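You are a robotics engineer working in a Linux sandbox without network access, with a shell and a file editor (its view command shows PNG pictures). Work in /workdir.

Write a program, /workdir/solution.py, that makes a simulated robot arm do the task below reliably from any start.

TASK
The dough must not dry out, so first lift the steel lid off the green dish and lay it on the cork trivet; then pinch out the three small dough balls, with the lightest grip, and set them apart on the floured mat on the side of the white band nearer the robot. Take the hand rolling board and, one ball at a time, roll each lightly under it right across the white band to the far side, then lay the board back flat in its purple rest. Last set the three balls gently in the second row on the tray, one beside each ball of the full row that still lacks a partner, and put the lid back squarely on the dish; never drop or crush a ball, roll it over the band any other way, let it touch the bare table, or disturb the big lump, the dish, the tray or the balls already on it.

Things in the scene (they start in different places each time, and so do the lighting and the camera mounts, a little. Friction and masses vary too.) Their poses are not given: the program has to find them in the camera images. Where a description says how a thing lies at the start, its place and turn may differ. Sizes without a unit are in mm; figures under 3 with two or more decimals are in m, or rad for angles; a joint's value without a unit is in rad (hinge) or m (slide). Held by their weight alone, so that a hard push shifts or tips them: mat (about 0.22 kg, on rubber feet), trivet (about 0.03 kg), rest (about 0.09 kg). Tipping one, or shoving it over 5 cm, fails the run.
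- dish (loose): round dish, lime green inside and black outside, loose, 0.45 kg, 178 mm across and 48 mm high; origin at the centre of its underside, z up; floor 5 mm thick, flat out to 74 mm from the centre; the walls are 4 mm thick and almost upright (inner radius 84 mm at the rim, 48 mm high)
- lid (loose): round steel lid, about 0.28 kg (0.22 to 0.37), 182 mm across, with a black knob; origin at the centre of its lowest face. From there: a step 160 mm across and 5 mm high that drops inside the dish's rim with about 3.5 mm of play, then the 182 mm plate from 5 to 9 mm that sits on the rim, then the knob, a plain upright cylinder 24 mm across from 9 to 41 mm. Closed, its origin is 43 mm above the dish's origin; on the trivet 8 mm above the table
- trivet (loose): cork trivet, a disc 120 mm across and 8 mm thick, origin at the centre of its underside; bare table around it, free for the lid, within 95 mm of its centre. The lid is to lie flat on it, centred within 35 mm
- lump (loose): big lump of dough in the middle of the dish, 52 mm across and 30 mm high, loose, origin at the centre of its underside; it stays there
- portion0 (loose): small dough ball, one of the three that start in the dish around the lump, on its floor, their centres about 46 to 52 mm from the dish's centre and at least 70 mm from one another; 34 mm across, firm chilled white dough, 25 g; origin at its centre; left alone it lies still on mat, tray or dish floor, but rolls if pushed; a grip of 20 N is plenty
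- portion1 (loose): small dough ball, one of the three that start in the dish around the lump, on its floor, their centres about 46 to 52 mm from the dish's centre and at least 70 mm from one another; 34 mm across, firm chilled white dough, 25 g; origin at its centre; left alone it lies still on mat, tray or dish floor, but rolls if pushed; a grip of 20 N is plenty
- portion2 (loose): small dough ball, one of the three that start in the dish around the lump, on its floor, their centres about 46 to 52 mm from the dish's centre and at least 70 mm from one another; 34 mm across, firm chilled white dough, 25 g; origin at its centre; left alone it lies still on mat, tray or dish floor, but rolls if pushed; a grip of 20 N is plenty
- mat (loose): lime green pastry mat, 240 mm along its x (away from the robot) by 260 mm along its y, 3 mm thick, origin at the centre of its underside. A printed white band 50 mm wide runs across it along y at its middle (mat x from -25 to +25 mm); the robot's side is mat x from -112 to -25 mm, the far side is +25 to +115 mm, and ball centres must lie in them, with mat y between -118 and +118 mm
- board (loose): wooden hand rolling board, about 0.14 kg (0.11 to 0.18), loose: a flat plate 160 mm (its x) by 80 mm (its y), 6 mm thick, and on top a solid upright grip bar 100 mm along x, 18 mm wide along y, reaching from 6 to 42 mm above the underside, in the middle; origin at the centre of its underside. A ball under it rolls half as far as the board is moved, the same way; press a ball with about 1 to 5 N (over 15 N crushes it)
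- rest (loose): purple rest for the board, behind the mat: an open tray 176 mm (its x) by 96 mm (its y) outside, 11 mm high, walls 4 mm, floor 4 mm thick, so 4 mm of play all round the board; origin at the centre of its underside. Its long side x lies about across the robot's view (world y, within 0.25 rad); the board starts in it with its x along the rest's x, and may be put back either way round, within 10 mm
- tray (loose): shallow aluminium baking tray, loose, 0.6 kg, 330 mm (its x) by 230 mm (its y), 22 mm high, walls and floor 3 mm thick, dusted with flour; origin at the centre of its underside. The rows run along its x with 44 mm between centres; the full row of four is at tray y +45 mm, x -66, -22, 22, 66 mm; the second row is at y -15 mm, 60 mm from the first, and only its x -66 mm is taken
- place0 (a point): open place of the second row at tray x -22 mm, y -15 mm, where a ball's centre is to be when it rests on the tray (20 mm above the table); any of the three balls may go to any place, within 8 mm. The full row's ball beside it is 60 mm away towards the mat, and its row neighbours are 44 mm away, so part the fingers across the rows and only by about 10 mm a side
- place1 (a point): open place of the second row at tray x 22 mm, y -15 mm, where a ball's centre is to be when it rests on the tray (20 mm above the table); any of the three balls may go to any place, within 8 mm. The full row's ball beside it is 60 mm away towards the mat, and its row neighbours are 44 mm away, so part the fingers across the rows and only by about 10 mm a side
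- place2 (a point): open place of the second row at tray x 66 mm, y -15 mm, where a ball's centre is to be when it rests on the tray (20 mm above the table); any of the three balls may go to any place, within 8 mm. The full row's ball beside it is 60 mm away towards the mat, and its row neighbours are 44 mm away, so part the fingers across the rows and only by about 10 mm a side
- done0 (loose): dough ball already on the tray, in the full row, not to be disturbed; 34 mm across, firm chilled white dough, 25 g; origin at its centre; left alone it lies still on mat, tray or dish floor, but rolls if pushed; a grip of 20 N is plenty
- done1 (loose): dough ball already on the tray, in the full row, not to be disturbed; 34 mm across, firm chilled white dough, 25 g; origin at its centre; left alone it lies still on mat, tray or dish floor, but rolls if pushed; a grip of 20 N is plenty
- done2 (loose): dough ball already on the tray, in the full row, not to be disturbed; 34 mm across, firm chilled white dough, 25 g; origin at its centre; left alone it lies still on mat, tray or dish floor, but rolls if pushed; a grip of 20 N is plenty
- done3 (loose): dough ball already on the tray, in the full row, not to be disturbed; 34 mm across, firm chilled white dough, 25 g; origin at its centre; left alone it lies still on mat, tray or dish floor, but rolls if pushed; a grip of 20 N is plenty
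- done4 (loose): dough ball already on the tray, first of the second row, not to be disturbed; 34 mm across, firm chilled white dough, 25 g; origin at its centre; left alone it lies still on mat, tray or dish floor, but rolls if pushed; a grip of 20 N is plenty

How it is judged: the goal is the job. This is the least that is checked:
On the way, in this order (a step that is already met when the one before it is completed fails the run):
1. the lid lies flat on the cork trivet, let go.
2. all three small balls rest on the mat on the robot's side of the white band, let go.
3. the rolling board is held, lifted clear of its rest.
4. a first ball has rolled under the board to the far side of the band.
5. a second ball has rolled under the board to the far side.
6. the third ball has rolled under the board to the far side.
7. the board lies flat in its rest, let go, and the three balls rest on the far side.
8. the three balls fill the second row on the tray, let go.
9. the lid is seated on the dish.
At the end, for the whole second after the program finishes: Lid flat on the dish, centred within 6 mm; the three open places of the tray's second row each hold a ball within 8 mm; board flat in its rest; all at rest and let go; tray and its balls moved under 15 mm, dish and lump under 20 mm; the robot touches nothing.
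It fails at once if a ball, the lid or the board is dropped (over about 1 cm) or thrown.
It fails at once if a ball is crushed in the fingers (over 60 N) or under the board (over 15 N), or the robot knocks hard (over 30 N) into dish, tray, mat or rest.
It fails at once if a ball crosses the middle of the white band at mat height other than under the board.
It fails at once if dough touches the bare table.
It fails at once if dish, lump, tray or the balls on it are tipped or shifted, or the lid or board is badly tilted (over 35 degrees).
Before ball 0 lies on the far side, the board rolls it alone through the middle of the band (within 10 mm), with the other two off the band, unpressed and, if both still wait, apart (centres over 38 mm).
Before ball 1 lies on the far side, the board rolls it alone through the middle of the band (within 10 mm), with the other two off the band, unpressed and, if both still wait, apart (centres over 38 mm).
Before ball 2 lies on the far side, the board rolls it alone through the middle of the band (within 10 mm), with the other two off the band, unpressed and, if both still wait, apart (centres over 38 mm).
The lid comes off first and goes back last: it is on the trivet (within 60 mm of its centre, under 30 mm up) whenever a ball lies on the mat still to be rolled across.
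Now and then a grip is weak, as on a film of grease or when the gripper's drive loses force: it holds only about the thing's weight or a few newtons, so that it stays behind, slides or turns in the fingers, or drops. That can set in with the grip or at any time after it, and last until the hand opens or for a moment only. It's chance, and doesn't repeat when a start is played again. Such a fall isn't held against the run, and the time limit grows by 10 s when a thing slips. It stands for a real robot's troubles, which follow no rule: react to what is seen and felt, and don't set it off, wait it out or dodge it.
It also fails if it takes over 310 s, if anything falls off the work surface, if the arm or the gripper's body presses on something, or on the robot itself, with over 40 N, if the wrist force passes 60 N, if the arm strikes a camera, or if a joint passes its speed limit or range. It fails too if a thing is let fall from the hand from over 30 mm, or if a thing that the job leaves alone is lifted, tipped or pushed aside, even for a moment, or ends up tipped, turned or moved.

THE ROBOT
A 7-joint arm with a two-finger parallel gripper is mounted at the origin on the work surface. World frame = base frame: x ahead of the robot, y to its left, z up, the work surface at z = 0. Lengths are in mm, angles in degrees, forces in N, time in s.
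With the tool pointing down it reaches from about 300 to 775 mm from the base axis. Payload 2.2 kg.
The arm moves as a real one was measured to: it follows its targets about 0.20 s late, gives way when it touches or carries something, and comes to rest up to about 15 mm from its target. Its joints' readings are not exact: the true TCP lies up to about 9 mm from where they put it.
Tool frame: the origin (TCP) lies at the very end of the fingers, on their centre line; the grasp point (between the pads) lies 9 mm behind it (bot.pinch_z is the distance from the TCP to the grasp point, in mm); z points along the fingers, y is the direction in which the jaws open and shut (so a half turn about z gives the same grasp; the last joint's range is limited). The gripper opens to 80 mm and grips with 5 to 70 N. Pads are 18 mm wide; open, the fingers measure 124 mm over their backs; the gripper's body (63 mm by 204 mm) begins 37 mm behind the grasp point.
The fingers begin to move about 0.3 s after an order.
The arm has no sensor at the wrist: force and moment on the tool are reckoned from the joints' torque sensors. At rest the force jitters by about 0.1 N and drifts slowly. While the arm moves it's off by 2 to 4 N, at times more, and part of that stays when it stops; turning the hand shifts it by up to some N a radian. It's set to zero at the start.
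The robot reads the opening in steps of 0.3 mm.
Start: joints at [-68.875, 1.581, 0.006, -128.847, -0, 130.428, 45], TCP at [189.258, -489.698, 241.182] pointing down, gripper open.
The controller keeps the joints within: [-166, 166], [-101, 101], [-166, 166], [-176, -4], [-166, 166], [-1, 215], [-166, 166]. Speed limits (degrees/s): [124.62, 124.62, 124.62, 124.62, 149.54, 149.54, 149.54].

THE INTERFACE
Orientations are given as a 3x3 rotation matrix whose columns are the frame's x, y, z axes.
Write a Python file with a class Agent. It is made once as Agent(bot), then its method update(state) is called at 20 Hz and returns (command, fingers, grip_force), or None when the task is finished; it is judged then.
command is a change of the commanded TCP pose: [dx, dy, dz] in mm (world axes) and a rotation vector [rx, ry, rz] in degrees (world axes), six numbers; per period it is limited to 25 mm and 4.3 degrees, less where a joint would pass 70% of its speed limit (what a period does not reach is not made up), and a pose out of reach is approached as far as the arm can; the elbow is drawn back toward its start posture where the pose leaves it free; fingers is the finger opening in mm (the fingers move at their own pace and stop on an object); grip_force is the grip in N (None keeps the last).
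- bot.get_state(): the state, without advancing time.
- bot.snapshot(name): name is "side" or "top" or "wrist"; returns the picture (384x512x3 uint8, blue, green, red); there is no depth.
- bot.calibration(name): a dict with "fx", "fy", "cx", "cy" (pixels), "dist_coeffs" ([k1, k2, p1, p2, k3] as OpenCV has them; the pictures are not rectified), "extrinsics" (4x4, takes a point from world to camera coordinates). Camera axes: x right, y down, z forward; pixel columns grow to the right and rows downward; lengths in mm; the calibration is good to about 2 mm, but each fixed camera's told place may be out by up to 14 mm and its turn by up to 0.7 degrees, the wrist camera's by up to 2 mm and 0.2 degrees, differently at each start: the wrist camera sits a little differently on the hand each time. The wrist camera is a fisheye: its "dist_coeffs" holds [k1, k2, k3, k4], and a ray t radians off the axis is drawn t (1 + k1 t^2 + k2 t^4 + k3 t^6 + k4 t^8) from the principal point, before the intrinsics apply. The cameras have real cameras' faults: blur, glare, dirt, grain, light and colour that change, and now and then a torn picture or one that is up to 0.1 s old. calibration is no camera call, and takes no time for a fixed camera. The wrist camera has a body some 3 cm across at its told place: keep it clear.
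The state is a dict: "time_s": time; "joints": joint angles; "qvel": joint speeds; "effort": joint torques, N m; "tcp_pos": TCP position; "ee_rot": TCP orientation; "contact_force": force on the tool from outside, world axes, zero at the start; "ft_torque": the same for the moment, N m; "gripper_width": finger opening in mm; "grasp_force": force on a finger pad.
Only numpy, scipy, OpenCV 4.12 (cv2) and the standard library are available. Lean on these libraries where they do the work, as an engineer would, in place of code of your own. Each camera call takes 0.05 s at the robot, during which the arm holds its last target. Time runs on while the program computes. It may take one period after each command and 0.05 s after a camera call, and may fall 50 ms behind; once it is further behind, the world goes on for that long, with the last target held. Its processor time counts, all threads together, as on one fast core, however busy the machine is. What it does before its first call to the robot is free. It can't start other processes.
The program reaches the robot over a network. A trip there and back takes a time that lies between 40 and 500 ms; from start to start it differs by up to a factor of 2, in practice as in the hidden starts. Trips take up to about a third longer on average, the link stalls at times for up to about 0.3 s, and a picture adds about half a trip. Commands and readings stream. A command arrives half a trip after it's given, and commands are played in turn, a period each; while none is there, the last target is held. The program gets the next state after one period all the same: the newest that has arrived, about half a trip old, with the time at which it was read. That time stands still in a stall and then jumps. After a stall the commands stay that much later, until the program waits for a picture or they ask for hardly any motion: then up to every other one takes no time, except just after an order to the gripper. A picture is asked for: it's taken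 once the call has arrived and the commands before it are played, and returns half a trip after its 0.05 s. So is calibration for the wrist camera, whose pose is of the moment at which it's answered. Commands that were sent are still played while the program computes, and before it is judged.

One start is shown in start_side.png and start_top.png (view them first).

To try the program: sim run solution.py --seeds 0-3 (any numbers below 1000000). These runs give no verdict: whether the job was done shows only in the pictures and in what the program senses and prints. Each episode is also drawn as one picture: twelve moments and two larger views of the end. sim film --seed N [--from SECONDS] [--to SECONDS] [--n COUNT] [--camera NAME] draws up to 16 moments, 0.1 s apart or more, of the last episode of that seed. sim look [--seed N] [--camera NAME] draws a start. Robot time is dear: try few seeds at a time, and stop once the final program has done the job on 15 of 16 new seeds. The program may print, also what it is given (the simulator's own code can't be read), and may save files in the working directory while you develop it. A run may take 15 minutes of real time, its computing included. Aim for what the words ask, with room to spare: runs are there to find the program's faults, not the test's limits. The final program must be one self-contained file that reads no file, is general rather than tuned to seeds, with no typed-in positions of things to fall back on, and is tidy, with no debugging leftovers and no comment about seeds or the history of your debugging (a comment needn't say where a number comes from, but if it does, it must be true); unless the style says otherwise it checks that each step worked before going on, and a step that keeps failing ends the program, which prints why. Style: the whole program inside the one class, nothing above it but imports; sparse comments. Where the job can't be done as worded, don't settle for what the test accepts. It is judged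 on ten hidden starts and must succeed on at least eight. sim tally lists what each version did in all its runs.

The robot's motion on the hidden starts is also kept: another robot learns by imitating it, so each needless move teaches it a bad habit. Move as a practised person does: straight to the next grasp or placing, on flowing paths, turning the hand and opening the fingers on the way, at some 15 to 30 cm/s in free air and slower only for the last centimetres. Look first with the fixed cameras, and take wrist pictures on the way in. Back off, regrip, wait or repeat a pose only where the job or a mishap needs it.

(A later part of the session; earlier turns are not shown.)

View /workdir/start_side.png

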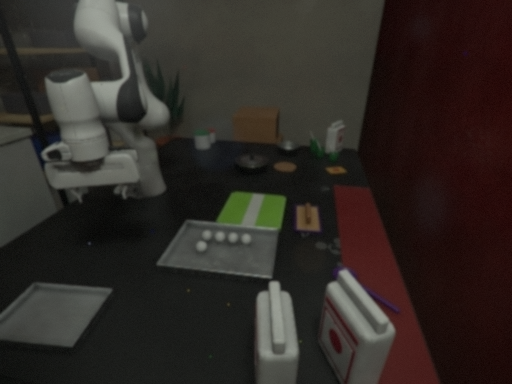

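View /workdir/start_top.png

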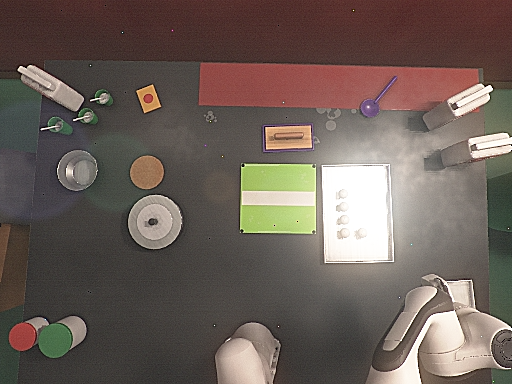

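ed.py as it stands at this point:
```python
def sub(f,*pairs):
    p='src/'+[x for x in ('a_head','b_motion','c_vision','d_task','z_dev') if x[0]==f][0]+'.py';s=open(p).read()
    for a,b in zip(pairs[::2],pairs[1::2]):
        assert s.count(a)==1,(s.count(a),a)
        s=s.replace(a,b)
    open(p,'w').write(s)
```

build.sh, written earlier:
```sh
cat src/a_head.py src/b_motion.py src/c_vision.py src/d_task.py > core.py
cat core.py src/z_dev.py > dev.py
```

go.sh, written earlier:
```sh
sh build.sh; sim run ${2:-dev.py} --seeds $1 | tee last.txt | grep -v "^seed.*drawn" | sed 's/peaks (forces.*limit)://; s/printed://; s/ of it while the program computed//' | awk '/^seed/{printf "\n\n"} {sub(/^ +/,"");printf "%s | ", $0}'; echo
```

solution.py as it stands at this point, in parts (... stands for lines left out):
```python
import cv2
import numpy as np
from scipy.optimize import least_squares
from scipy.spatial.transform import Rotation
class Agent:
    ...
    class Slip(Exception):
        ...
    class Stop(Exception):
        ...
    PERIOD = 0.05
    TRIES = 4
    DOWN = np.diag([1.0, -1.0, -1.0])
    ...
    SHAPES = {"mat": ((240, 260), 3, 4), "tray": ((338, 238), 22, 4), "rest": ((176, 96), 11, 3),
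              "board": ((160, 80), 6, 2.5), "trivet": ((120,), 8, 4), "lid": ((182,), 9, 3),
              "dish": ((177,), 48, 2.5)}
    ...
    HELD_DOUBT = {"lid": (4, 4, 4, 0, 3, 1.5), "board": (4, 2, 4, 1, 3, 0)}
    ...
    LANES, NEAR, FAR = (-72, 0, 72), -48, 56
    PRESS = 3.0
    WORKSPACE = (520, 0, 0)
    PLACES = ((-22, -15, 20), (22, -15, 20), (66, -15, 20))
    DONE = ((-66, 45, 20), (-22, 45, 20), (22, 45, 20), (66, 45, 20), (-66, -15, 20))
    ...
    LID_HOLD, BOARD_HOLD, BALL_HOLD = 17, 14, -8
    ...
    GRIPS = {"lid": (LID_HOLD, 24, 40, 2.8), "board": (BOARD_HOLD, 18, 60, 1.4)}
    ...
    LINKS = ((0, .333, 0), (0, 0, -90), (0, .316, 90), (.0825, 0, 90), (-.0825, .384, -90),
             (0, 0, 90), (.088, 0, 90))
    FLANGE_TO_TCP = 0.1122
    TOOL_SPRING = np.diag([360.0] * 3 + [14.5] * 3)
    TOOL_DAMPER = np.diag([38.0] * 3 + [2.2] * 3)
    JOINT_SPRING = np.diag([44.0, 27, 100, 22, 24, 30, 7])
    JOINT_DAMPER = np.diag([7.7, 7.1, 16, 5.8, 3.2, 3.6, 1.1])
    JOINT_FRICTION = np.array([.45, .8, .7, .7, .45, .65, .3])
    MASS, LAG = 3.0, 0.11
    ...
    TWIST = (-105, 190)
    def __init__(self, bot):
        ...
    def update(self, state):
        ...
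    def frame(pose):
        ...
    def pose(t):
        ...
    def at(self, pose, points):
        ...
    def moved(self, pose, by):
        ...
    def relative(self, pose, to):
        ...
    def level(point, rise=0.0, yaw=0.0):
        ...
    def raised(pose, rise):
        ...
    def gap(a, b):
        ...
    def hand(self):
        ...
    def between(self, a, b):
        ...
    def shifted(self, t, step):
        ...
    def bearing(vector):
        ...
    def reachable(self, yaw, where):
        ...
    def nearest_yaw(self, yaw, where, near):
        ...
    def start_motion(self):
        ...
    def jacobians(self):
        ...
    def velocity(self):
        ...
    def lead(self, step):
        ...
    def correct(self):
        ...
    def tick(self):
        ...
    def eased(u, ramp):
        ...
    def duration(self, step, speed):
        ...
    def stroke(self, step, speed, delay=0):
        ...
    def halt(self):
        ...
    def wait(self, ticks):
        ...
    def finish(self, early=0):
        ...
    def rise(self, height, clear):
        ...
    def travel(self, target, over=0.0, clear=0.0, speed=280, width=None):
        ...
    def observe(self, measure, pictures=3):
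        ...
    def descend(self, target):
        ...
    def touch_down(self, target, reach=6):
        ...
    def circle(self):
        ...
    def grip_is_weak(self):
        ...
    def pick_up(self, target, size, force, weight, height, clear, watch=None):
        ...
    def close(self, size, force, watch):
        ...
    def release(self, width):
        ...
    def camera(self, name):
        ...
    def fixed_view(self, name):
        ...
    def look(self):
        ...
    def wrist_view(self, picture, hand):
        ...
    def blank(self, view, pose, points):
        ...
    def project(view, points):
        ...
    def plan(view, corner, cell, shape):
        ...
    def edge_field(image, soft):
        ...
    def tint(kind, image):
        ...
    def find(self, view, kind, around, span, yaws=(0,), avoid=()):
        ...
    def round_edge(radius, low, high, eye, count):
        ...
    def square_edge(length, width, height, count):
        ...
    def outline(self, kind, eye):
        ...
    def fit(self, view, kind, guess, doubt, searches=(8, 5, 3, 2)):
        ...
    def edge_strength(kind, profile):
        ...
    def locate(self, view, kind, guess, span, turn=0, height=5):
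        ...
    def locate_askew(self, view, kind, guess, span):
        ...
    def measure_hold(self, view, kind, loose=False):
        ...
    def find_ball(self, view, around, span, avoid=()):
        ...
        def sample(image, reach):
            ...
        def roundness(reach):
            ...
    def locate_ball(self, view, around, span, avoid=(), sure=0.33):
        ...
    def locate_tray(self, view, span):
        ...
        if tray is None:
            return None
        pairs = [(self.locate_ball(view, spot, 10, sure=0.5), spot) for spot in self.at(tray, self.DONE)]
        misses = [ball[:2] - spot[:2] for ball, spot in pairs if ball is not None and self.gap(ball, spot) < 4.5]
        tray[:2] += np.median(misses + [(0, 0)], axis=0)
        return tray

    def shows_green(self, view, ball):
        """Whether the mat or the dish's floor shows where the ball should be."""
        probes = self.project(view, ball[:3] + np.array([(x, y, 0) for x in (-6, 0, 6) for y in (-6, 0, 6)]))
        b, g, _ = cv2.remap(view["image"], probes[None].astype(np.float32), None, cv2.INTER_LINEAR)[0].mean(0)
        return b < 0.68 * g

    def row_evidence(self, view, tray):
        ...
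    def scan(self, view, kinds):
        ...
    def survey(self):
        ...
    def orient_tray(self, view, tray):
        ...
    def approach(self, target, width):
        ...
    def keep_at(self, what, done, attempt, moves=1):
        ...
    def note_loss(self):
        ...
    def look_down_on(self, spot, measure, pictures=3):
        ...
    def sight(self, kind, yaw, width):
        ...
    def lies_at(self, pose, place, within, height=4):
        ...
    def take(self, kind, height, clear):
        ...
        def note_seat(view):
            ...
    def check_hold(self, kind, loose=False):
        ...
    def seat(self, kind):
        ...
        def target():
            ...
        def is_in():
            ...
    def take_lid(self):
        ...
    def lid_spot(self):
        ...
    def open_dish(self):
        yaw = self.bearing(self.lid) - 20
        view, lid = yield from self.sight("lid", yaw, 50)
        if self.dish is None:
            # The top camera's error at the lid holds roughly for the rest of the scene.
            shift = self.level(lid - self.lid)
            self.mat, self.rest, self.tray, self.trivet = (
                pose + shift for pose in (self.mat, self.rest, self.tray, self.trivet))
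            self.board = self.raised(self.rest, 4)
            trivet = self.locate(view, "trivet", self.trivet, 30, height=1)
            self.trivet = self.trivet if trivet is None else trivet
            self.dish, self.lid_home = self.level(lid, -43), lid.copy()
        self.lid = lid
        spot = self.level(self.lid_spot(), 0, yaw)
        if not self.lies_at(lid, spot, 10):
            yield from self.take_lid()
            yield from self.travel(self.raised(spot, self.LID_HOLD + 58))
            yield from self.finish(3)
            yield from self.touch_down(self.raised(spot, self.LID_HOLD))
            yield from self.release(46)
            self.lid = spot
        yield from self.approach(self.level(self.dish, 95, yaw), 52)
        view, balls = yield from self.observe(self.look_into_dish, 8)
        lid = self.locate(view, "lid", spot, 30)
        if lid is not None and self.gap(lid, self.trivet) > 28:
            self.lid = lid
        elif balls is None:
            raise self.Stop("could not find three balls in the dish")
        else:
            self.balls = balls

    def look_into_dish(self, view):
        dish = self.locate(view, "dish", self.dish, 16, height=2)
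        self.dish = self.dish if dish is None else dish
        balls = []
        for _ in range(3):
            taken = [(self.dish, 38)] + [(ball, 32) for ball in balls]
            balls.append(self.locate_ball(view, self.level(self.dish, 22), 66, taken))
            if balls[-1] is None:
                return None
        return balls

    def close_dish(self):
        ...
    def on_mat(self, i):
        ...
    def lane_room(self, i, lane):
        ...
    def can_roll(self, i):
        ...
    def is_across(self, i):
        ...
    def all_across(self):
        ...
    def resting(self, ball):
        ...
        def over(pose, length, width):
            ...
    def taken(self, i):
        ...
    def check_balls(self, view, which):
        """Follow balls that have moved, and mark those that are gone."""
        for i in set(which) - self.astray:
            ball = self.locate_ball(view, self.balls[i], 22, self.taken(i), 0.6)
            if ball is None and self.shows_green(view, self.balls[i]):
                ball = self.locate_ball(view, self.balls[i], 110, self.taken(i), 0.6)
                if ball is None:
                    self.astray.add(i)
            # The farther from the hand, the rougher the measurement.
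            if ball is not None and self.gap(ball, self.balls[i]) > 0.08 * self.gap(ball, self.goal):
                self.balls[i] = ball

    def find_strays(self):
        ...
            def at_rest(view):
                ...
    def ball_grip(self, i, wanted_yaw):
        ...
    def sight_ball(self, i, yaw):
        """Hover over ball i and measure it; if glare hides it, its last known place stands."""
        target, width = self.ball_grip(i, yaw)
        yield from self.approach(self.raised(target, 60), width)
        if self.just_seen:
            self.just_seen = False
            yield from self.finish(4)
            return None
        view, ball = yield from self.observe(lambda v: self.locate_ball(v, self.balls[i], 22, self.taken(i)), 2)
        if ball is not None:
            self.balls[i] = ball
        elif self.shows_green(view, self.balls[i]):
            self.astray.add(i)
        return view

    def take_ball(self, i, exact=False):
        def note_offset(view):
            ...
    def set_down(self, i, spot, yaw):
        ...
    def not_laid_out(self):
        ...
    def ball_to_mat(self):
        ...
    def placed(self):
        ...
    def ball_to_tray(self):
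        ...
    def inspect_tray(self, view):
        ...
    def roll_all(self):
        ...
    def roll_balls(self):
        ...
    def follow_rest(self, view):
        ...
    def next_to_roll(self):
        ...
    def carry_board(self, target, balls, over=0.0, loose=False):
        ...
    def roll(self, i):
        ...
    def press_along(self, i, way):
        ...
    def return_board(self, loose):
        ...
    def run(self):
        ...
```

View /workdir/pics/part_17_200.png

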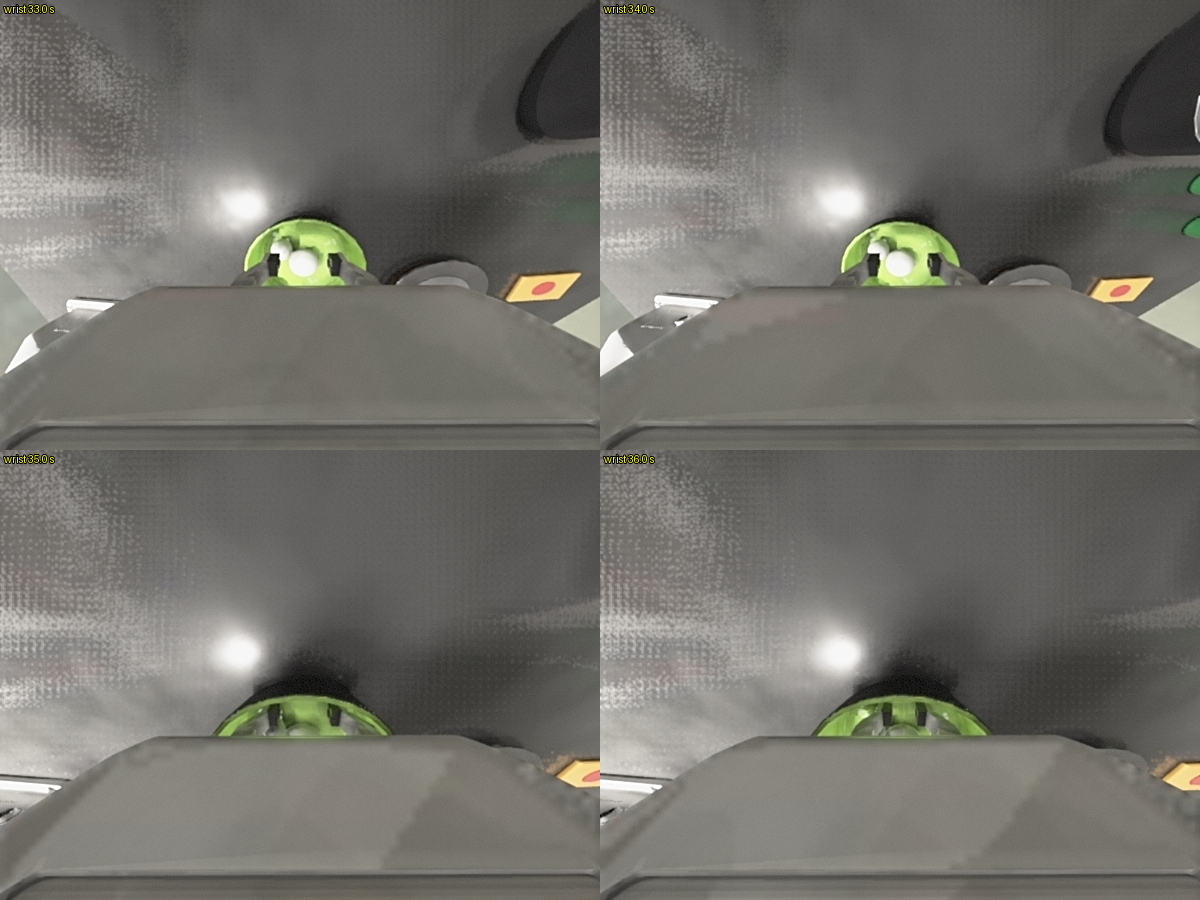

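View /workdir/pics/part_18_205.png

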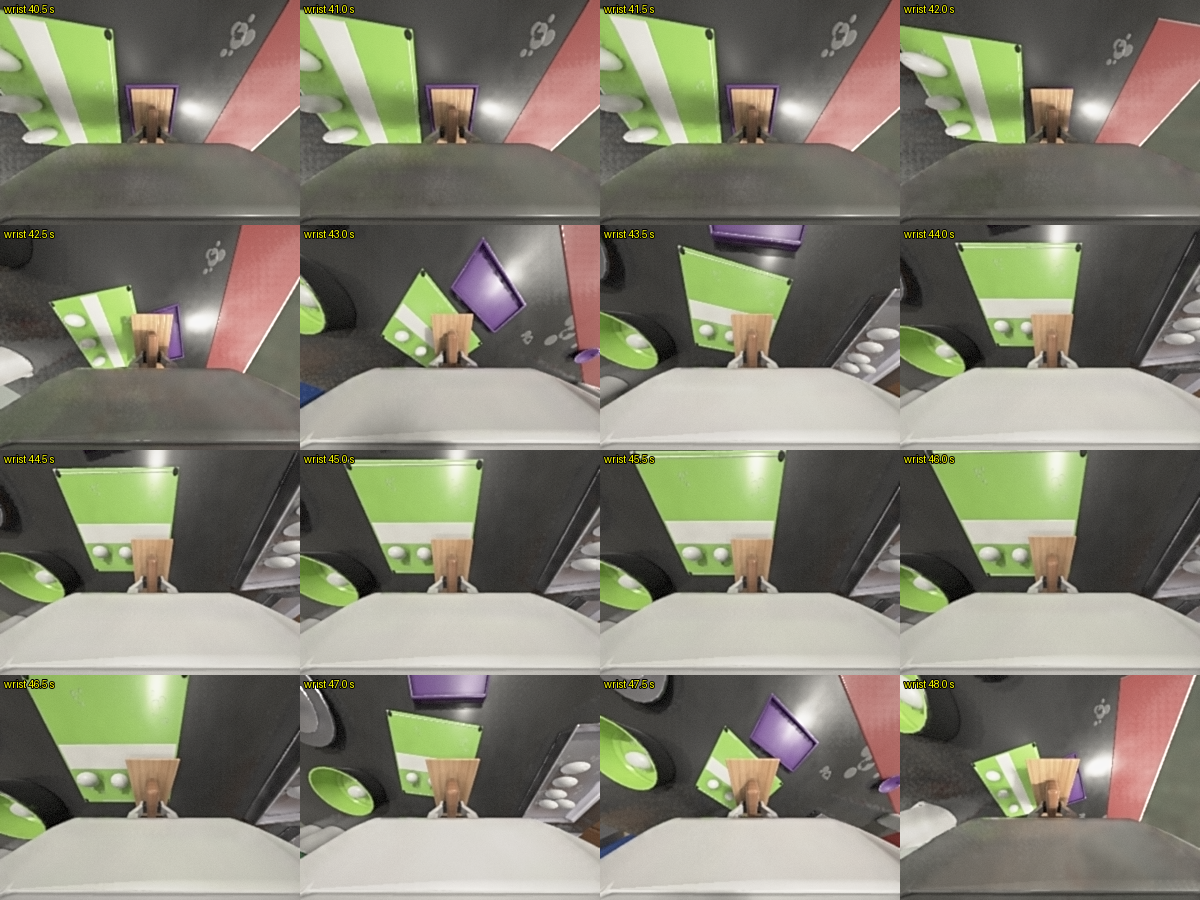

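```bash
cd /workdir; sh go.sh 200; cat show.py
```

```text


seed 200: ran (108.33 s, 0.87 s) | {'wrist_N': 5.69, 'joint_speed': 0.57} |  | LOG d/r22075297.pkl | [447.3 -54.3   0.   -1.9   0.    0. ] [669.2 -35.1   0.   99.    0.    0. ] [624. 324.   0.   0.   0.   0.] [ 549.3 -348.2    0.    32.9    0.     0. ] [367. 327.  43.   0.   0.   0.] 0.43811563 [] | seat seen [-1.8  0.7  0.8 -0.  -1.6 -0.4] 0.94 | touch 2.0 | touch -1.4 | touch -1.5 | lost the grip while trying to set the balls on the mat | touch -0.8 | seat seen [ 1.8 -0.5 -2.5  0.3  1.2  0. ] 1.0 | hold [-2.5 -0.3 16.4 -0.1 -1.1  0. ] | btouch -1.5 | hold [-2.6 -0.4 16.5 -0.1 -1.   0. ] | btouch -1.7 | hold [-2.3 -0.5 16.4 -0.3 -0.2  0. ] | btouch -1.5 | hold [-2.8 -0.5 16.5 -0.1 -1.1  0. ] | seat 0.3 | done balls [0.8 0.3 0.9 0.6] | touch -0.5 | touch -0.2 | touch -0.5 | done balls [-0.2  0.8] | tray None | tray [ 65.  -15.7] | tray None | done balls [-0.3 -1.   0.7 -0.5  0.5 -1.1  0.4 -1. ] | tray [ 21.8 -15.4] | tray [ 65.6 -15. ] | tray [-21.7 -16.8] | lid [267.6 -18.5 -33.3   0.    0.    0. ] | hold [ 1.7 -0.6 16.1  0.   1.2  0.7] | seat 0.5 | lid [-0.1 -1.6  0.3  0.   0.   0. ] | done: balls within 1.8 mm of their places, lid 1.6 mm off | 1 run | 
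from u import *
import sys,core
A=core.Agent(None)
def views(path):
    L=load(path);out=[]
    for r in L:
        if r[0]=='p': cur=dict(name=r[1],pic=r[2],st=r[3],notes=[]);out.append(cur)
        if r[0]=='n': cur['notes'].append(r[1:])
    return L,out
def draw(im,view,kind,pose,col,k):
    eye=np.linalg.inv(view['extrinsics']@A.frame(pose))[:3,3]
    for p in A.project(view,A.at(pose,A.outline(kind,eye)[:,0])): cv2.circle(im,tuple(np.clip((p+.5)*k-.5,-9,9999).round().astype(int)),1 if k>1.5 else 0,col,-1)
if __name__=='__main__':
    L,V=views(sys.argv[1]);ims=[];k=float(sys.argv[2]) if len(sys.argv)>2 else 1.2
    sel=eval(sys.argv[3]) if len(sys.argv)>3 else None
    for i,v in enumerate([v for v in V if v['name']=='wrist']):
        if sel and i not in sel: continue
        im=cv2.resize(v['pic'],None,fx=k,fy=k,interpolation=cv2.INTER_CUBIC)
        for t,view,kind,guess,rough,score,pose,share in v['notes']:
            print(i,f'{t:.1f} {kind:6s}',pose,'d',pose[:3]-guess[:3],f'{score:.2f} {share:.2f}')
            draw(im,view,kind,pose,(0,0,255) if share>.4 else (255,0,0),k)
        im=im[int(20*k):int(280*k),int(86*k):int(426*k)].copy()
        ims.append(cv2.putText(im,f"{i} {v['st']['time_s']:.1f}",(3,15),0,.5,(255,0,255),2))
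    cv2.imwrite('m.png',grid(ims,max(1,int(2050/ims[0].shape[1]))))
```

```bash
cd /workdir; python3 show.py d/r22075297.pkl 2 "range(2,11)"
```

View /workdir/m.png

```text
2 12.4 dish   [383.7 337.4   2.6   0.    0.    0. ] d [-0.8 -0.2  1.7] 0.66 1.00
2 12.4 ball   [420.  369.9  24.6   0.    0.    0. ] d [36.3 32.5  0. ] 0.93 0.86
2 12.4 ball   [396.8 292.5  24.6   0.    0.    0. ] d [ 13.1 -45.    0. ] 0.92 0.89
2 12.4 ball   [368.2 390.4  24.6   0.    0.    0. ] d [-15.5  53.    0. ] 0.60 0.50
2 12.4 lid    [653.8 329.5  14.   21.7   0.    0. ] d [1.3 9.7 4.6] 0.73 0.81
3 17.7 mat    [461.5 -46.    2.7  -1.   -0.6  -0.4] d [-3.3 -2.4  1.9] 1.09 0.97
3 17.7 tray   [ 568.6 -338.9    5.8   33.8   -0.3   -0.8] d [ 1.9 -1.4  4.9] 0.80 1.00
4 22.3 ball   [396.  290.4  24.6   0.    0.    0. ] d [-0.7 -2.1  0. ] 0.71 0.81
5 31.6 ball   [366.3 399.2  24.6   0.    0.    0. ] d [-1.9  8.8  0. ] -0.14 0.39
6 31.9 ball   [351.6 378.5  24.6   0.    0.    0. ] d [-16.6 -11.9   0. ] -0.07 0.41
7 35.9 ball   [340.7 350.3  22.7   0.    0.    0. ] d [-26.5 -40.3   0. ] 0.79 0.78
8 36.3 ball   [340.8 350.1  22.7   0.    0.    0. ] d [-26.3 -40.5   0. ] 0.79 0.81
8 36.3 ball   [ 412.2 -117.2   22.7    0.     0.     0. ] d [0. 0. 0.] 0.00 0.00
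8 36.3 ball   [413.5 -45.2  22.7   0.    0.    0. ] d [0. 0. 0.] 0.00 0.00
9 37.7 ball   [339.  352.1  24.6   0.    0.    0. ] d [-1.8  2.   0. ] 0.92 0.92
10 45.5 board  [677.9 -27.    8.6  97.8   0.    0. ] d [-8.7 -2.5  3.8] 0.84 0.91
10 45.5 rest   [679.2 -26.9   4.7  98.6   0.    0. ] d [1.3 0.2 0.1] 0.63 0.98
```

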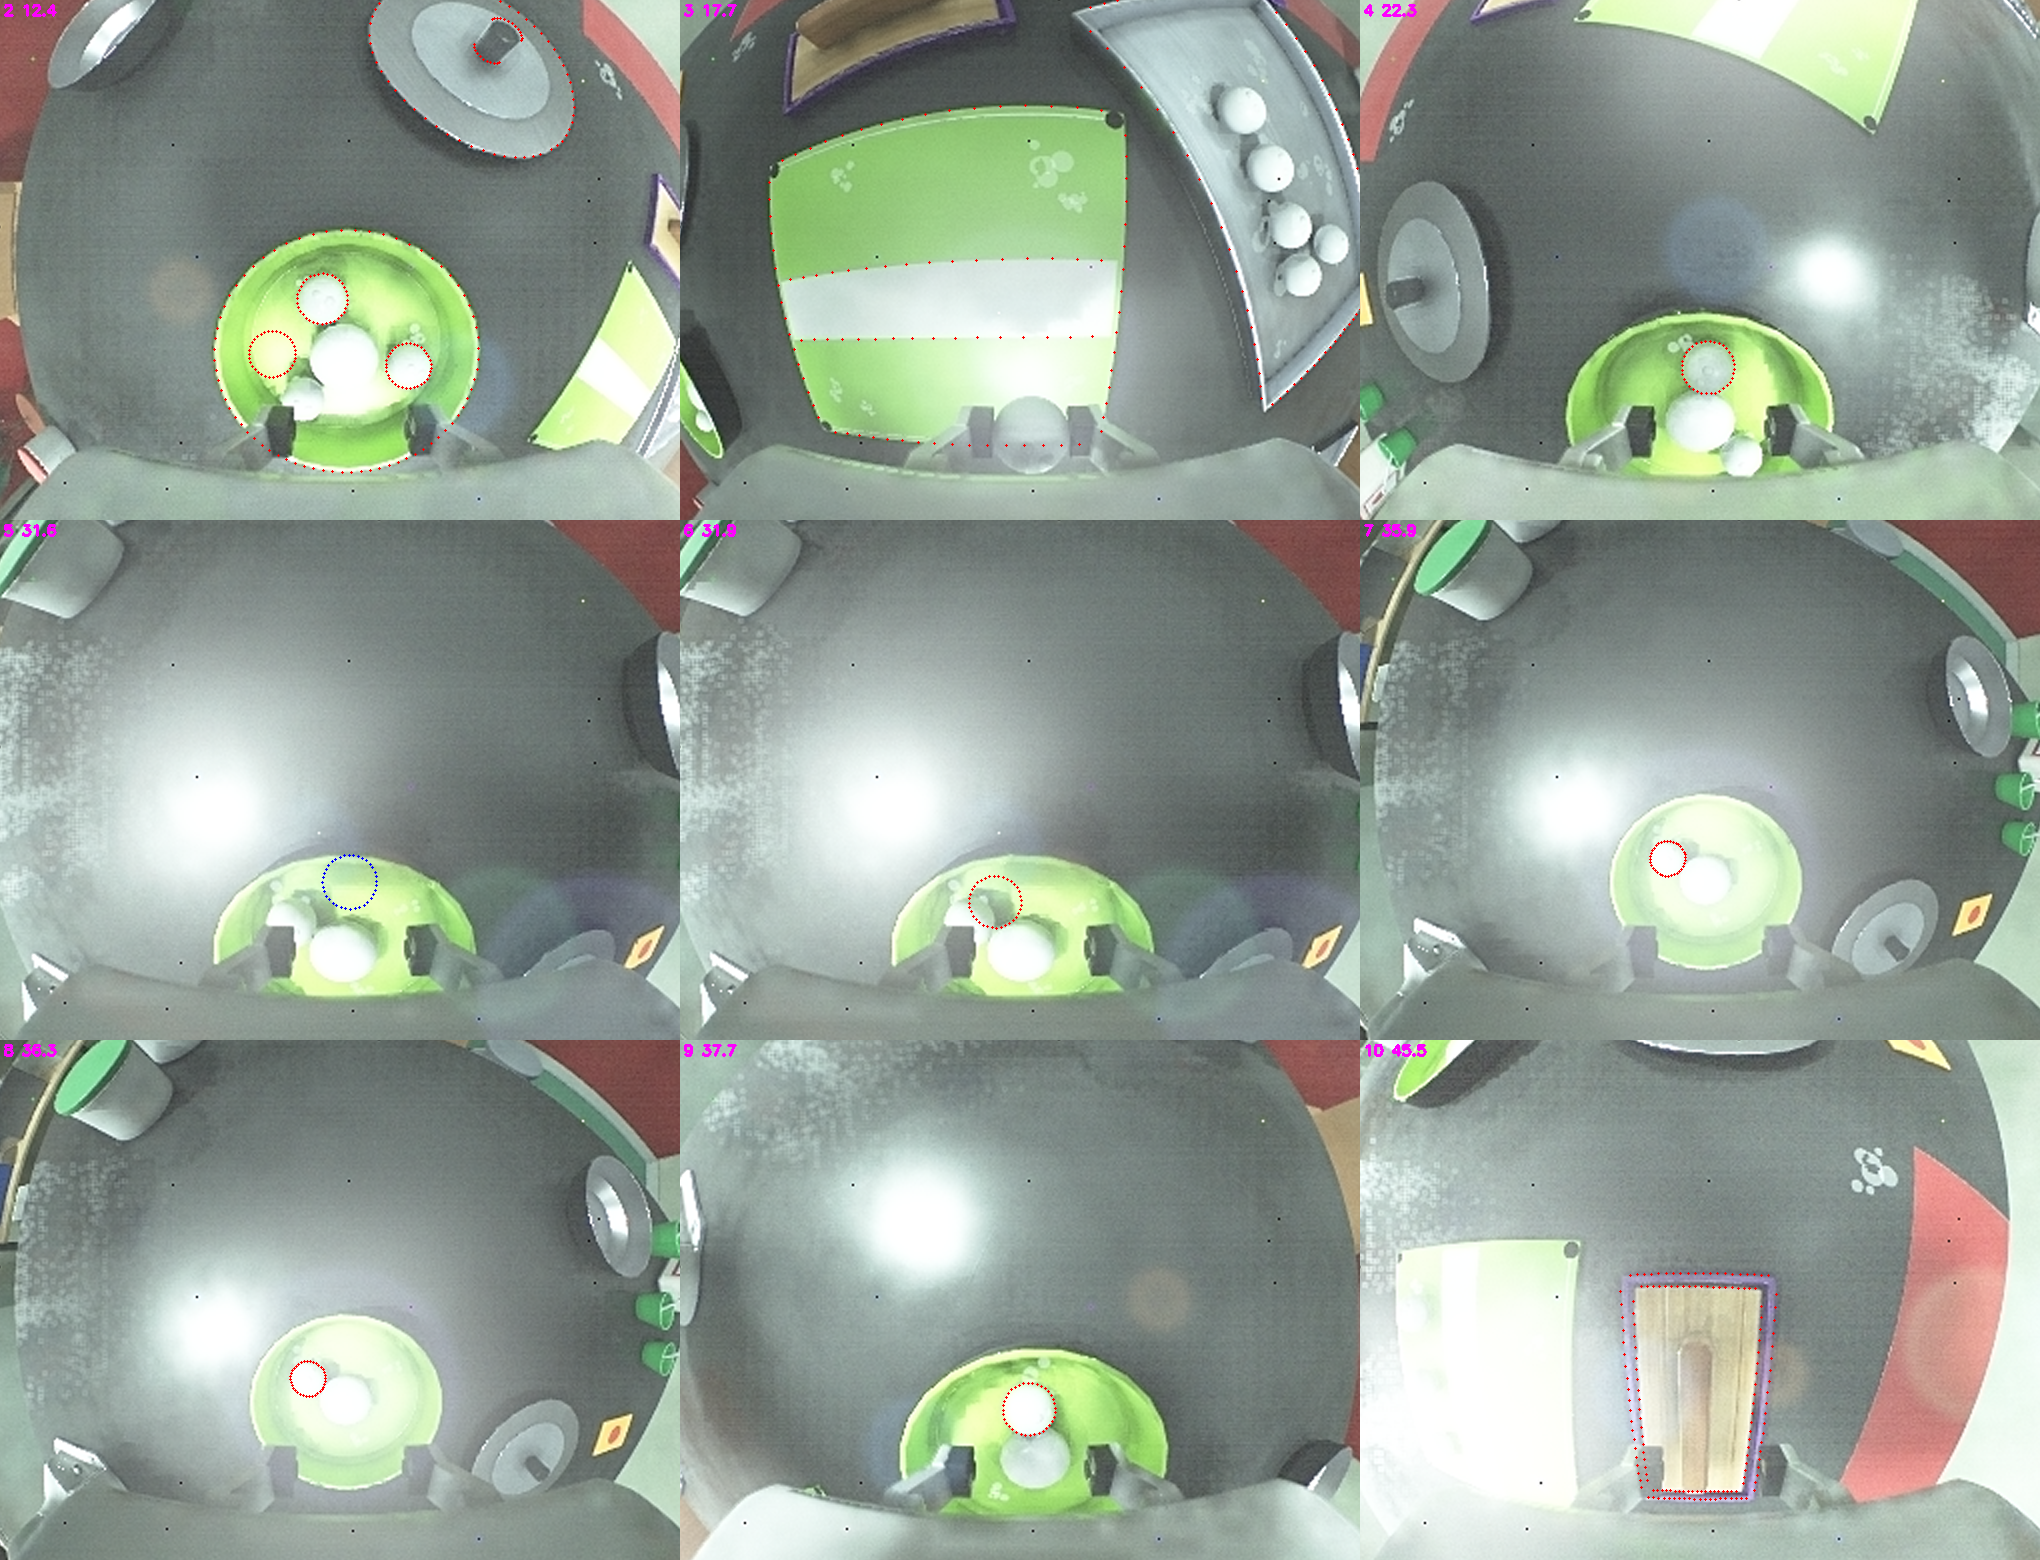

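```bash
cd /workdir; cat u.py; ls d | wc -l; cat > grn.py <<'E'
from show import *
import glob,os
rows=[];dish=[]
for p in sorted(glob.glob('d/r*.pkl'),key=os.path.getmtime)[-70:]:
    try: L,V=views(p)
    except Exception as e: continue
    for v in V:
        if v['name']!='wrist': continue
        im=cv2.GaussianBlur(v['pic'].astype(np.float32),(0,0),.7)
        ns=[n for n in v['notes'] if len(n)==8]
        dn=[n for n in ns if n[2]=='dish']
        bs=[n for n in ns if n[2]=='ball']
        if dn and len(bs)==3:
            P=np.array([b[6][:2] for b in bs]);c=dn[0][6][:2]
            dish.append((*np.sort(np.linalg.norm(P-c,axis=1))[[0,2]],min(np.linalg.norm(P[i]-P[j]) for i in range(3) for j in range(i)),min(b[5] for b in bs),min(b[7] for b in bs)))
        for t,view,kind,guess,rough,score,pose,share in bs:
            pr=A.project(view,pose[:3]+np.array([(x,y,0) for x in(-6,0,6) for y in(-6,0,6)]))
            b,g,r=cv2.remap(im,pr[None].astype(np.float32),None,cv2.INTER_LINEAR)[0].mean(0)
            if g>0: rows.append((score,share,b/g,(2*g-r-b)/g,int(p[3:-4]),t))
R=np.array(rows);np.set_printoptions(precision=2,suppress=True)
ok=R[(R[:,0]>.62)&(R[:,1]>.5)]
print(len(ok),'b/g',np.percentile(ok[:,2],[0,1,5,50]),'green',np.percentile(ok[:,3],[50,95,99,100]))
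print(R[R[:,3]>.16])
D=np.array(dish);print(len(D));print(np.percentile(D,[0,2,5,50,95,100],axis=0))
E
python3 grn.py
```

```text
import pickle,numpy as np,cv2
from scipy.spatial.transform import Rotation as Rot
np.set_printoptions(precision=1,suppress=True,linewidth=200)
def load(p):
    f=open(p,'rb');o=[]
    while 1:
        try:o.append(pickle.load(f))
        except Exception:return o
def grid(ims,n):
    ims=list(ims)
    while len(ims)%n: ims.append(ims[0]*0)
    return np.vstack([np.hstack(ims[i:i+n]) for i in range(0,len(ims),n)])
119
824 b/g [0.77 0.86 0.93 0.99] green [0.05 0.16 0.22 0.3 ]
[[       0.05        0.22        0.65        0.44 16226112.         65.19]
 [       0.34        0.06        0.65        0.53 16226112.         65.19]
 [       0.36        0.14        0.8         0.3  16226112.         65.19]
 [       0.51        0.81        0.91        0.25 16809924.         59.1 ]
 [       0.63        0.89        0.95        0.2  16809924.         59.1 ]
 [       0.79        0.97        0.92        0.16 16810342.         21.65]
 [       0.71        0.92        0.89        0.19 16810342.         59.46]
 [       0.4         0.64        0.67        0.56 17180579.         58.77]
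 [       0.38        0.56        0.9         0.22 17180490.         60.87]
 [       0.97        0.94        0.93        0.17 17180490.         75.73]
 [       0.97        0.89        0.94        0.17 17180490.         96.99]
 [       0.64        0.81        0.94        0.17 17180490.        103.31]
 [       0.97        0.97        0.93        0.17 17180490.        118.3 ]
 [       0.42        0.67        0.94        0.17 17180490.        124.9 ]
 [       0.92        0.81        0.93        0.18 17519731.         11.72]
 [       0.88        0.83        0.92        0.18 17519731.         11.72]
 [       0.9         0.92        0.92        0.19 17519731.         20.74]
 [       0.8         0.97        0.9         0.21 17519731.         28.41]
 [       0.4         0.5         0.92        0.18 17519731.         61.74]
 [       0.          0.          0.93        0.16 17519731.         67.67]
 [       0.57        0.75        0.87        0.26 17519954.         62.45]
 [       0.18        0.9         0.72        0.44 17519192.         59.52]
 [       0.78        0.94        0.88        0.22 18039156.         20.85]
 [       0.67        0.92        0.93        0.17 18039156.         58.1 ]
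 [       0.32        0.61        0.79        0.38 18039156.         58.1 ]
 [       0.          0.          0.9         0.18 18039156.         63.53]
 [       0.8         1.          0.91        0.18 18039156.         63.53]
 [       0.85        0.94        0.93        0.17 18375291.         28.96]
 [       0.37        0.95        0.86        0.28 18375291.         58.12]
 [       0.43        0.95        0.86        0.29 18375291.         67.78]
 [       0.42        0.95        0.84        0.33 18375291.         77.21]
 [       0.46        0.89        0.84        0.33 18375291.         86.51]
 [       0.79        0.92        0.93        0.19 18375291.        106.55]
 [       0.39        1.          0.88        0.27 18375291.        106.55]
 [       0.9         0.81        0.94        0.16 18375180.         17.66]
 [       0.72        0.93        0.89        0.25 18375180.         88.49]
 [       0.27        0.56        0.9         0.22 18763104.         67.62]
 [       0.87        0.94        0.93        0.18 18762029.         28.07]
 [       0.48        0.95        0.88        0.26 18762029.         68.15]
 [       0.78        0.94        0.8         0.25 19055018.         11.33]
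 [       0.64        0.75        0.77        0.3  19055018.         18.64]
 [       0.21        0.64        0.71        0.39 19055018.         18.64]
 [       0.81        0.97        0.86        0.17 19055018.         20.96]
 [       0.87        0.97        0.85        0.18 19055018.         40.51]
 [       0.61        0.89        0.85        0.17 19055018.         59.01]
 [       0.72        0.93        0.85        0.17 19055018.         59.01]
 [       0.71        0.92        0.84        0.18 19055018.         59.01]
 [       0.53        0.83        0.84        0.19 19055018.         63.23]
 [       0.49        0.77        0.87        0.19 19055388.         76.78]
 [       0.74        0.89        0.93        0.18 19343507.         19.44]
 [       0.51        0.78        0.89        0.22 19343507.         72.97]
 [       0.51        0.9         0.89        0.21 19343507.         72.97]
 [       0.44        1.          0.91        0.19 19342030.         67.86]
 [       0.57        0.67        0.95        0.17 19665815.         60.73]
 [       0.54        0.8         0.95        0.18 19665815.         60.73]
 [       0.39        0.86        0.72        0.46 19664327.         64.38]
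 [       0.84        0.97        0.93        0.19 19664835.         21.23]
 [       0.64        0.78        0.94        0.19 19664835.         63.77]
 [       0.36        0.          0.79        0.4  19664835.         63.77]
 [       0.76        0.72        0.95        0.16 19664835.         67.94]
 [       0.92        0.97        0.93        0.17 21102679.         44.14]
 [       0.92        0.92        0.9         0.23 21102679.         50.48]
 [       0.93        0.92        0.9         0.22 21102679.         56.99]
 [       0.87        0.96        0.89        0.21 21102679.         69.03]
 [       0.9         0.94        0.94        0.16 21361576.         21.47]
 [       0.92        1.          0.93        0.17 21361576.         42.04]
 [       0.93        0.92        0.9         0.23 21361576.         48.33]
 [       0.94        0.94        0.9         0.22 21361576.         54.64]
 [       0.85        1.          0.88        0.23 21361576.         66.63]
 [       0.3         0.          0.82        0.24 21361344.         59.47]
 [       0.6         0.5         0.83        0.19 22075297.         12.44]
 [       0.71        0.81        0.94        0.16 22075297.         22.31]
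 [      -0.14        0.39        0.76        0.38 22075297.         31.62]
 [      -0.07        0.41        0.83        0.31 22075297.         31.95]
 [       0.38        0.94        0.85        0.28 22075297.         69.42]]
34
[[46.26 47.72 55.72  0.48  0.44]
 [46.32 47.88 69.54  0.51  0.48]
 [46.38 48.26 78.63  0.57  0.52]
 [47.4  49.72 81.79  0.89  0.82]
 [49.59 52.58 85.38  0.94  0.9 ]
 [50.19 55.19 85.53  0.94  0.94]]
```

```bash
cd /workdir; python3 - <<'E'
from ed import sub
sub('d','''            taken = [(self.dish, 38)] + [(ball, 32) for ball in balls]
            balls.append(self.locate_ball(view, self.level(self.dish, 22), 66, taken))''','''            taken = [(self.dish, 38)] + [(ball, 63) for ball in balls]
            balls.append(self.locate_ball(view, self.level(self.dish, 22), 60, taken))''')
sub('d','''        yield from self.approach(self.level(self.dish, 95, yaw), 52)''','''        yield from self.approach(self.moved(self.level(self.dish, 95, yaw), [-18, 0, 0]), 52)''')
sub('d','''        elif self.shows_green(view, self.balls[i]):
            self.astray''','''        elif self.greenness(view, self.balls[i]) > 0.18:
            self.astray''')
sub('d','''self.shows_green(view, self.balls[i]):
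                ball''','''self.greenness(view, self.balls[i]) > 0.32:
                ball''')
sub('c','''    def shows_green(self, view, ball):
        """Whether the mat or the dish's floor shows where the ball should be."""''','''    def greenness(self, view, ball):
        """Near zero where the ball lies, higher if the mat or the dish's floor shows instead."""''')
sub('c','return b < 0.68 * g','return (g - b) / (g + 1)')
E
sh build.sh; cat > dv.py <<'E'
from show import *
import glob,os
A.state={'gripper_width':52}
for p in sorted(glob.glob('d/r*.pkl'),key=os.path.getmtime)[-70:]:
    try: L,V=views(p)
    except Exception as e: continue
    for v in V:
        if v['name']!='wrist': continue
        ns=[n for n in v['notes'] if len(n)==8]
        dn=[n for n in ns if n[2]=='dish']; bs=[n for n in ns if n[2]=='ball']
        if dn and len(bs)==3:
            vw=dn[0][1];A.state=v['st'];A.wrist=dict(vw,extrinsics=vw['extrinsics']@vw['hand'])
            view=A.wrist_view(v['pic'],vw['hand']);A.dish=dn[0][3].copy()
            N=[];A.note=lambda *a:N.append(a)
            r=A.look_into_dish(view)
            old=np.array([b[6][:2] for b in bs])
            print(p,None if r is None else [round(float(np.linalg.norm(old-b[:2],axis=1).min()),1) for b in r],[(round(float(n[4]),2),round(float(n[6]),2)) for n in N[1:]])
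        elif len(ns)==1 and len(bs)==1 and (bs[0][5]<.33 or bs[0][7]<.4):
            vw=bs[0][1];A.state=v['st'];A.wrist=dict(vw,extrinsics=vw['extrinsics']@vw['hand'])
            view=A.wrist_view(v['pic'],vw['hand'])
            print('   miss',p,round(bs[0][0],1),round(float(bs[0][5]),2),round(float(bs[0][7]),2),'green',round(float(A.greenness(view,bs[0][3])),2))
E
python3 dv.py
```

```text
d/r16092910.pkl [2.4, 1.4, 1.7] [(0.91, 0.89), (0.85, 0.86), (0.83, 0.89)]
d/r16226112.pkl [2.9, 2.0, 0.3] [(0.89, 1.0), (0.86, 0.97), (0.72, 0.89)]
d/r16810013.pkl [0.6, 0.9, 0.1] [(0.98, 0.87), (0.96, 0.81), (0.93, 0.83)]
d/r16809924.pkl [0.3, 1.0, 1.0] [(0.9, 0.94), (0.88, 0.83), (0.84, 0.86)]
d/r16810342.pkl [0.5, 1.2, 0.7] [(0.97, 0.89), (0.93, 0.92), (0.91, 0.94)]
d/r17180579.pkl [0.3, 0.8, 1.0] [(0.87, 0.97), (0.82, 0.91), (0.48, 0.71)]
d/r17180490.pkl [0.5, 0.9, 1.1] [(0.93, 0.83), (0.9, 0.92), (0.78, 0.79)]
d/r17519988.pkl [0.1, 4.5, 0.1] [(0.96, 0.94), (0.92, 0.68), (0.86, 0.97)]
d/r17519731.pkl [0.0, 0.0, 0.1] [(0.94, 0.94), (0.92, 0.83), (0.88, 0.83)]
d/r17519954.pkl [0.0, 0.1, 0.1] [(0.89, 0.97), (0.86, 0.81), (0.85, 1.0)]
d/r17519192.pkl [0.0, 0.0, 0.2] [(0.96, 0.83), (0.95, 0.89), (0.9, 0.79)]
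d/r18039156.pkl [0.0, 0.2, 0.1] [(0.91, 0.97), (0.84, 0.97), (0.84, 0.89)]
d/r18039501.pkl [0.0, 0.1, 0.1] [(0.65, 0.71), (0.6, 0.72), (0.53, 0.53)]
d/r18039497.pkl [0.0, 0.1, 0.0] [(0.96, 0.97), (0.95, 0.97), (0.9, 0.86)]
d/r18375734.pkl [0.0, 0.0, 0.1] [(0.95, 0.97), (0.95, 0.94), (0.91, 0.86)]
d/r18375291.pkl [0.0, 0.0, 0.2] [(0.96, 0.94), (0.95, 0.97), (0.94, 0.93)]
d/r18375180.pkl [0.0, 0.1, 0.3] [(0.94, 0.86), (0.92, 0.93), (0.82, 0.85)]
d/r18763104.pkl [0.1, 0.1, 0.0] [(0.97, 0.83), (0.91, 0.89), (0.89, 0.92)]
d/r18762939.pkl [0.1, 0.0, 0.0] [(0.96, 1.0), (0.95, 0.94), (0.92, 0.86)]
d/r18762029.pkl [0.1, 0.0, 0.0] [(0.95, 0.92), (0.95, 0.89), (0.92, 0.85)]
d/r19055496.pkl [0.1, 0.3, 0.0] [(0.91, 0.97), (0.92, 0.89), (0.91, 0.92)]
d/r19055018.pkl [0.0, 0.1, 0.0] [(0.87, 0.97), (0.83, 0.94), (0.78, 0.94)]
d/r19055388.pkl [0.0, 0.1, 0.1] [(0.96, 0.92), (0.95, 0.94), (0.9, 0.89)]
d/r19343507.pkl [0.0, 0.0, 0.1] [(0.95, 0.86), (0.78, 0.82), (0.77, 0.78)]
d/r19342030.pkl [0.0, 0.0, 0.3] [(0.92, 0.94), (0.92, 0.92), (0.92, 0.86)]
d/r19665815.pkl [0.0, 0.0, 0.0] [(0.96, 0.89), (0.95, 0.89), (0.94, 1.0)]
d/r19665442.pkl [0.2, 0.3, 0.0] [(0.98, 0.67), (0.94, 0.92), (0.92, 0.86)]
d/r19664327.pkl [0.1, 0.0, 0.3] [(0.95, 0.89), (0.95, 0.94), (0.94, 0.94)]
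d/r19664835.pkl [0.0, 0.1, 0.0] [(0.91, 0.9), (0.9, 0.94), (0.89, 1.0)]
d/r21102679.pkl [0.1, 1.1, 0.1] [(0.98, 0.89), (0.96, 0.94), (0.93, 0.83)]
d/r21361576.pkl [0.2, 0.7, 0.1] [(0.98, 0.92), (0.96, 0.86), (0.93, 0.89)]
d/r21361344.pkl [0.1, 0.0, 0.0] [(0.94, 0.81), (0.9, 0.92), (0.77, 0.93)]
d/r21362634.pkl [0.1, 0.1, 0.0] [(0.86, 0.86), (0.85, 0.72), (0.7, 0.79)]
d/r22075297.pkl [0.0, 0.0, 43.9] [(0.93, 0.86), (0.92, 0.89), (0.54, 0.7)]
   miss d/r22075297.pkl 31.6 -0.14 0.39 green 0.24
   miss d/r22075297.pkl 31.9 -0.07 0.41 green 0.23
```

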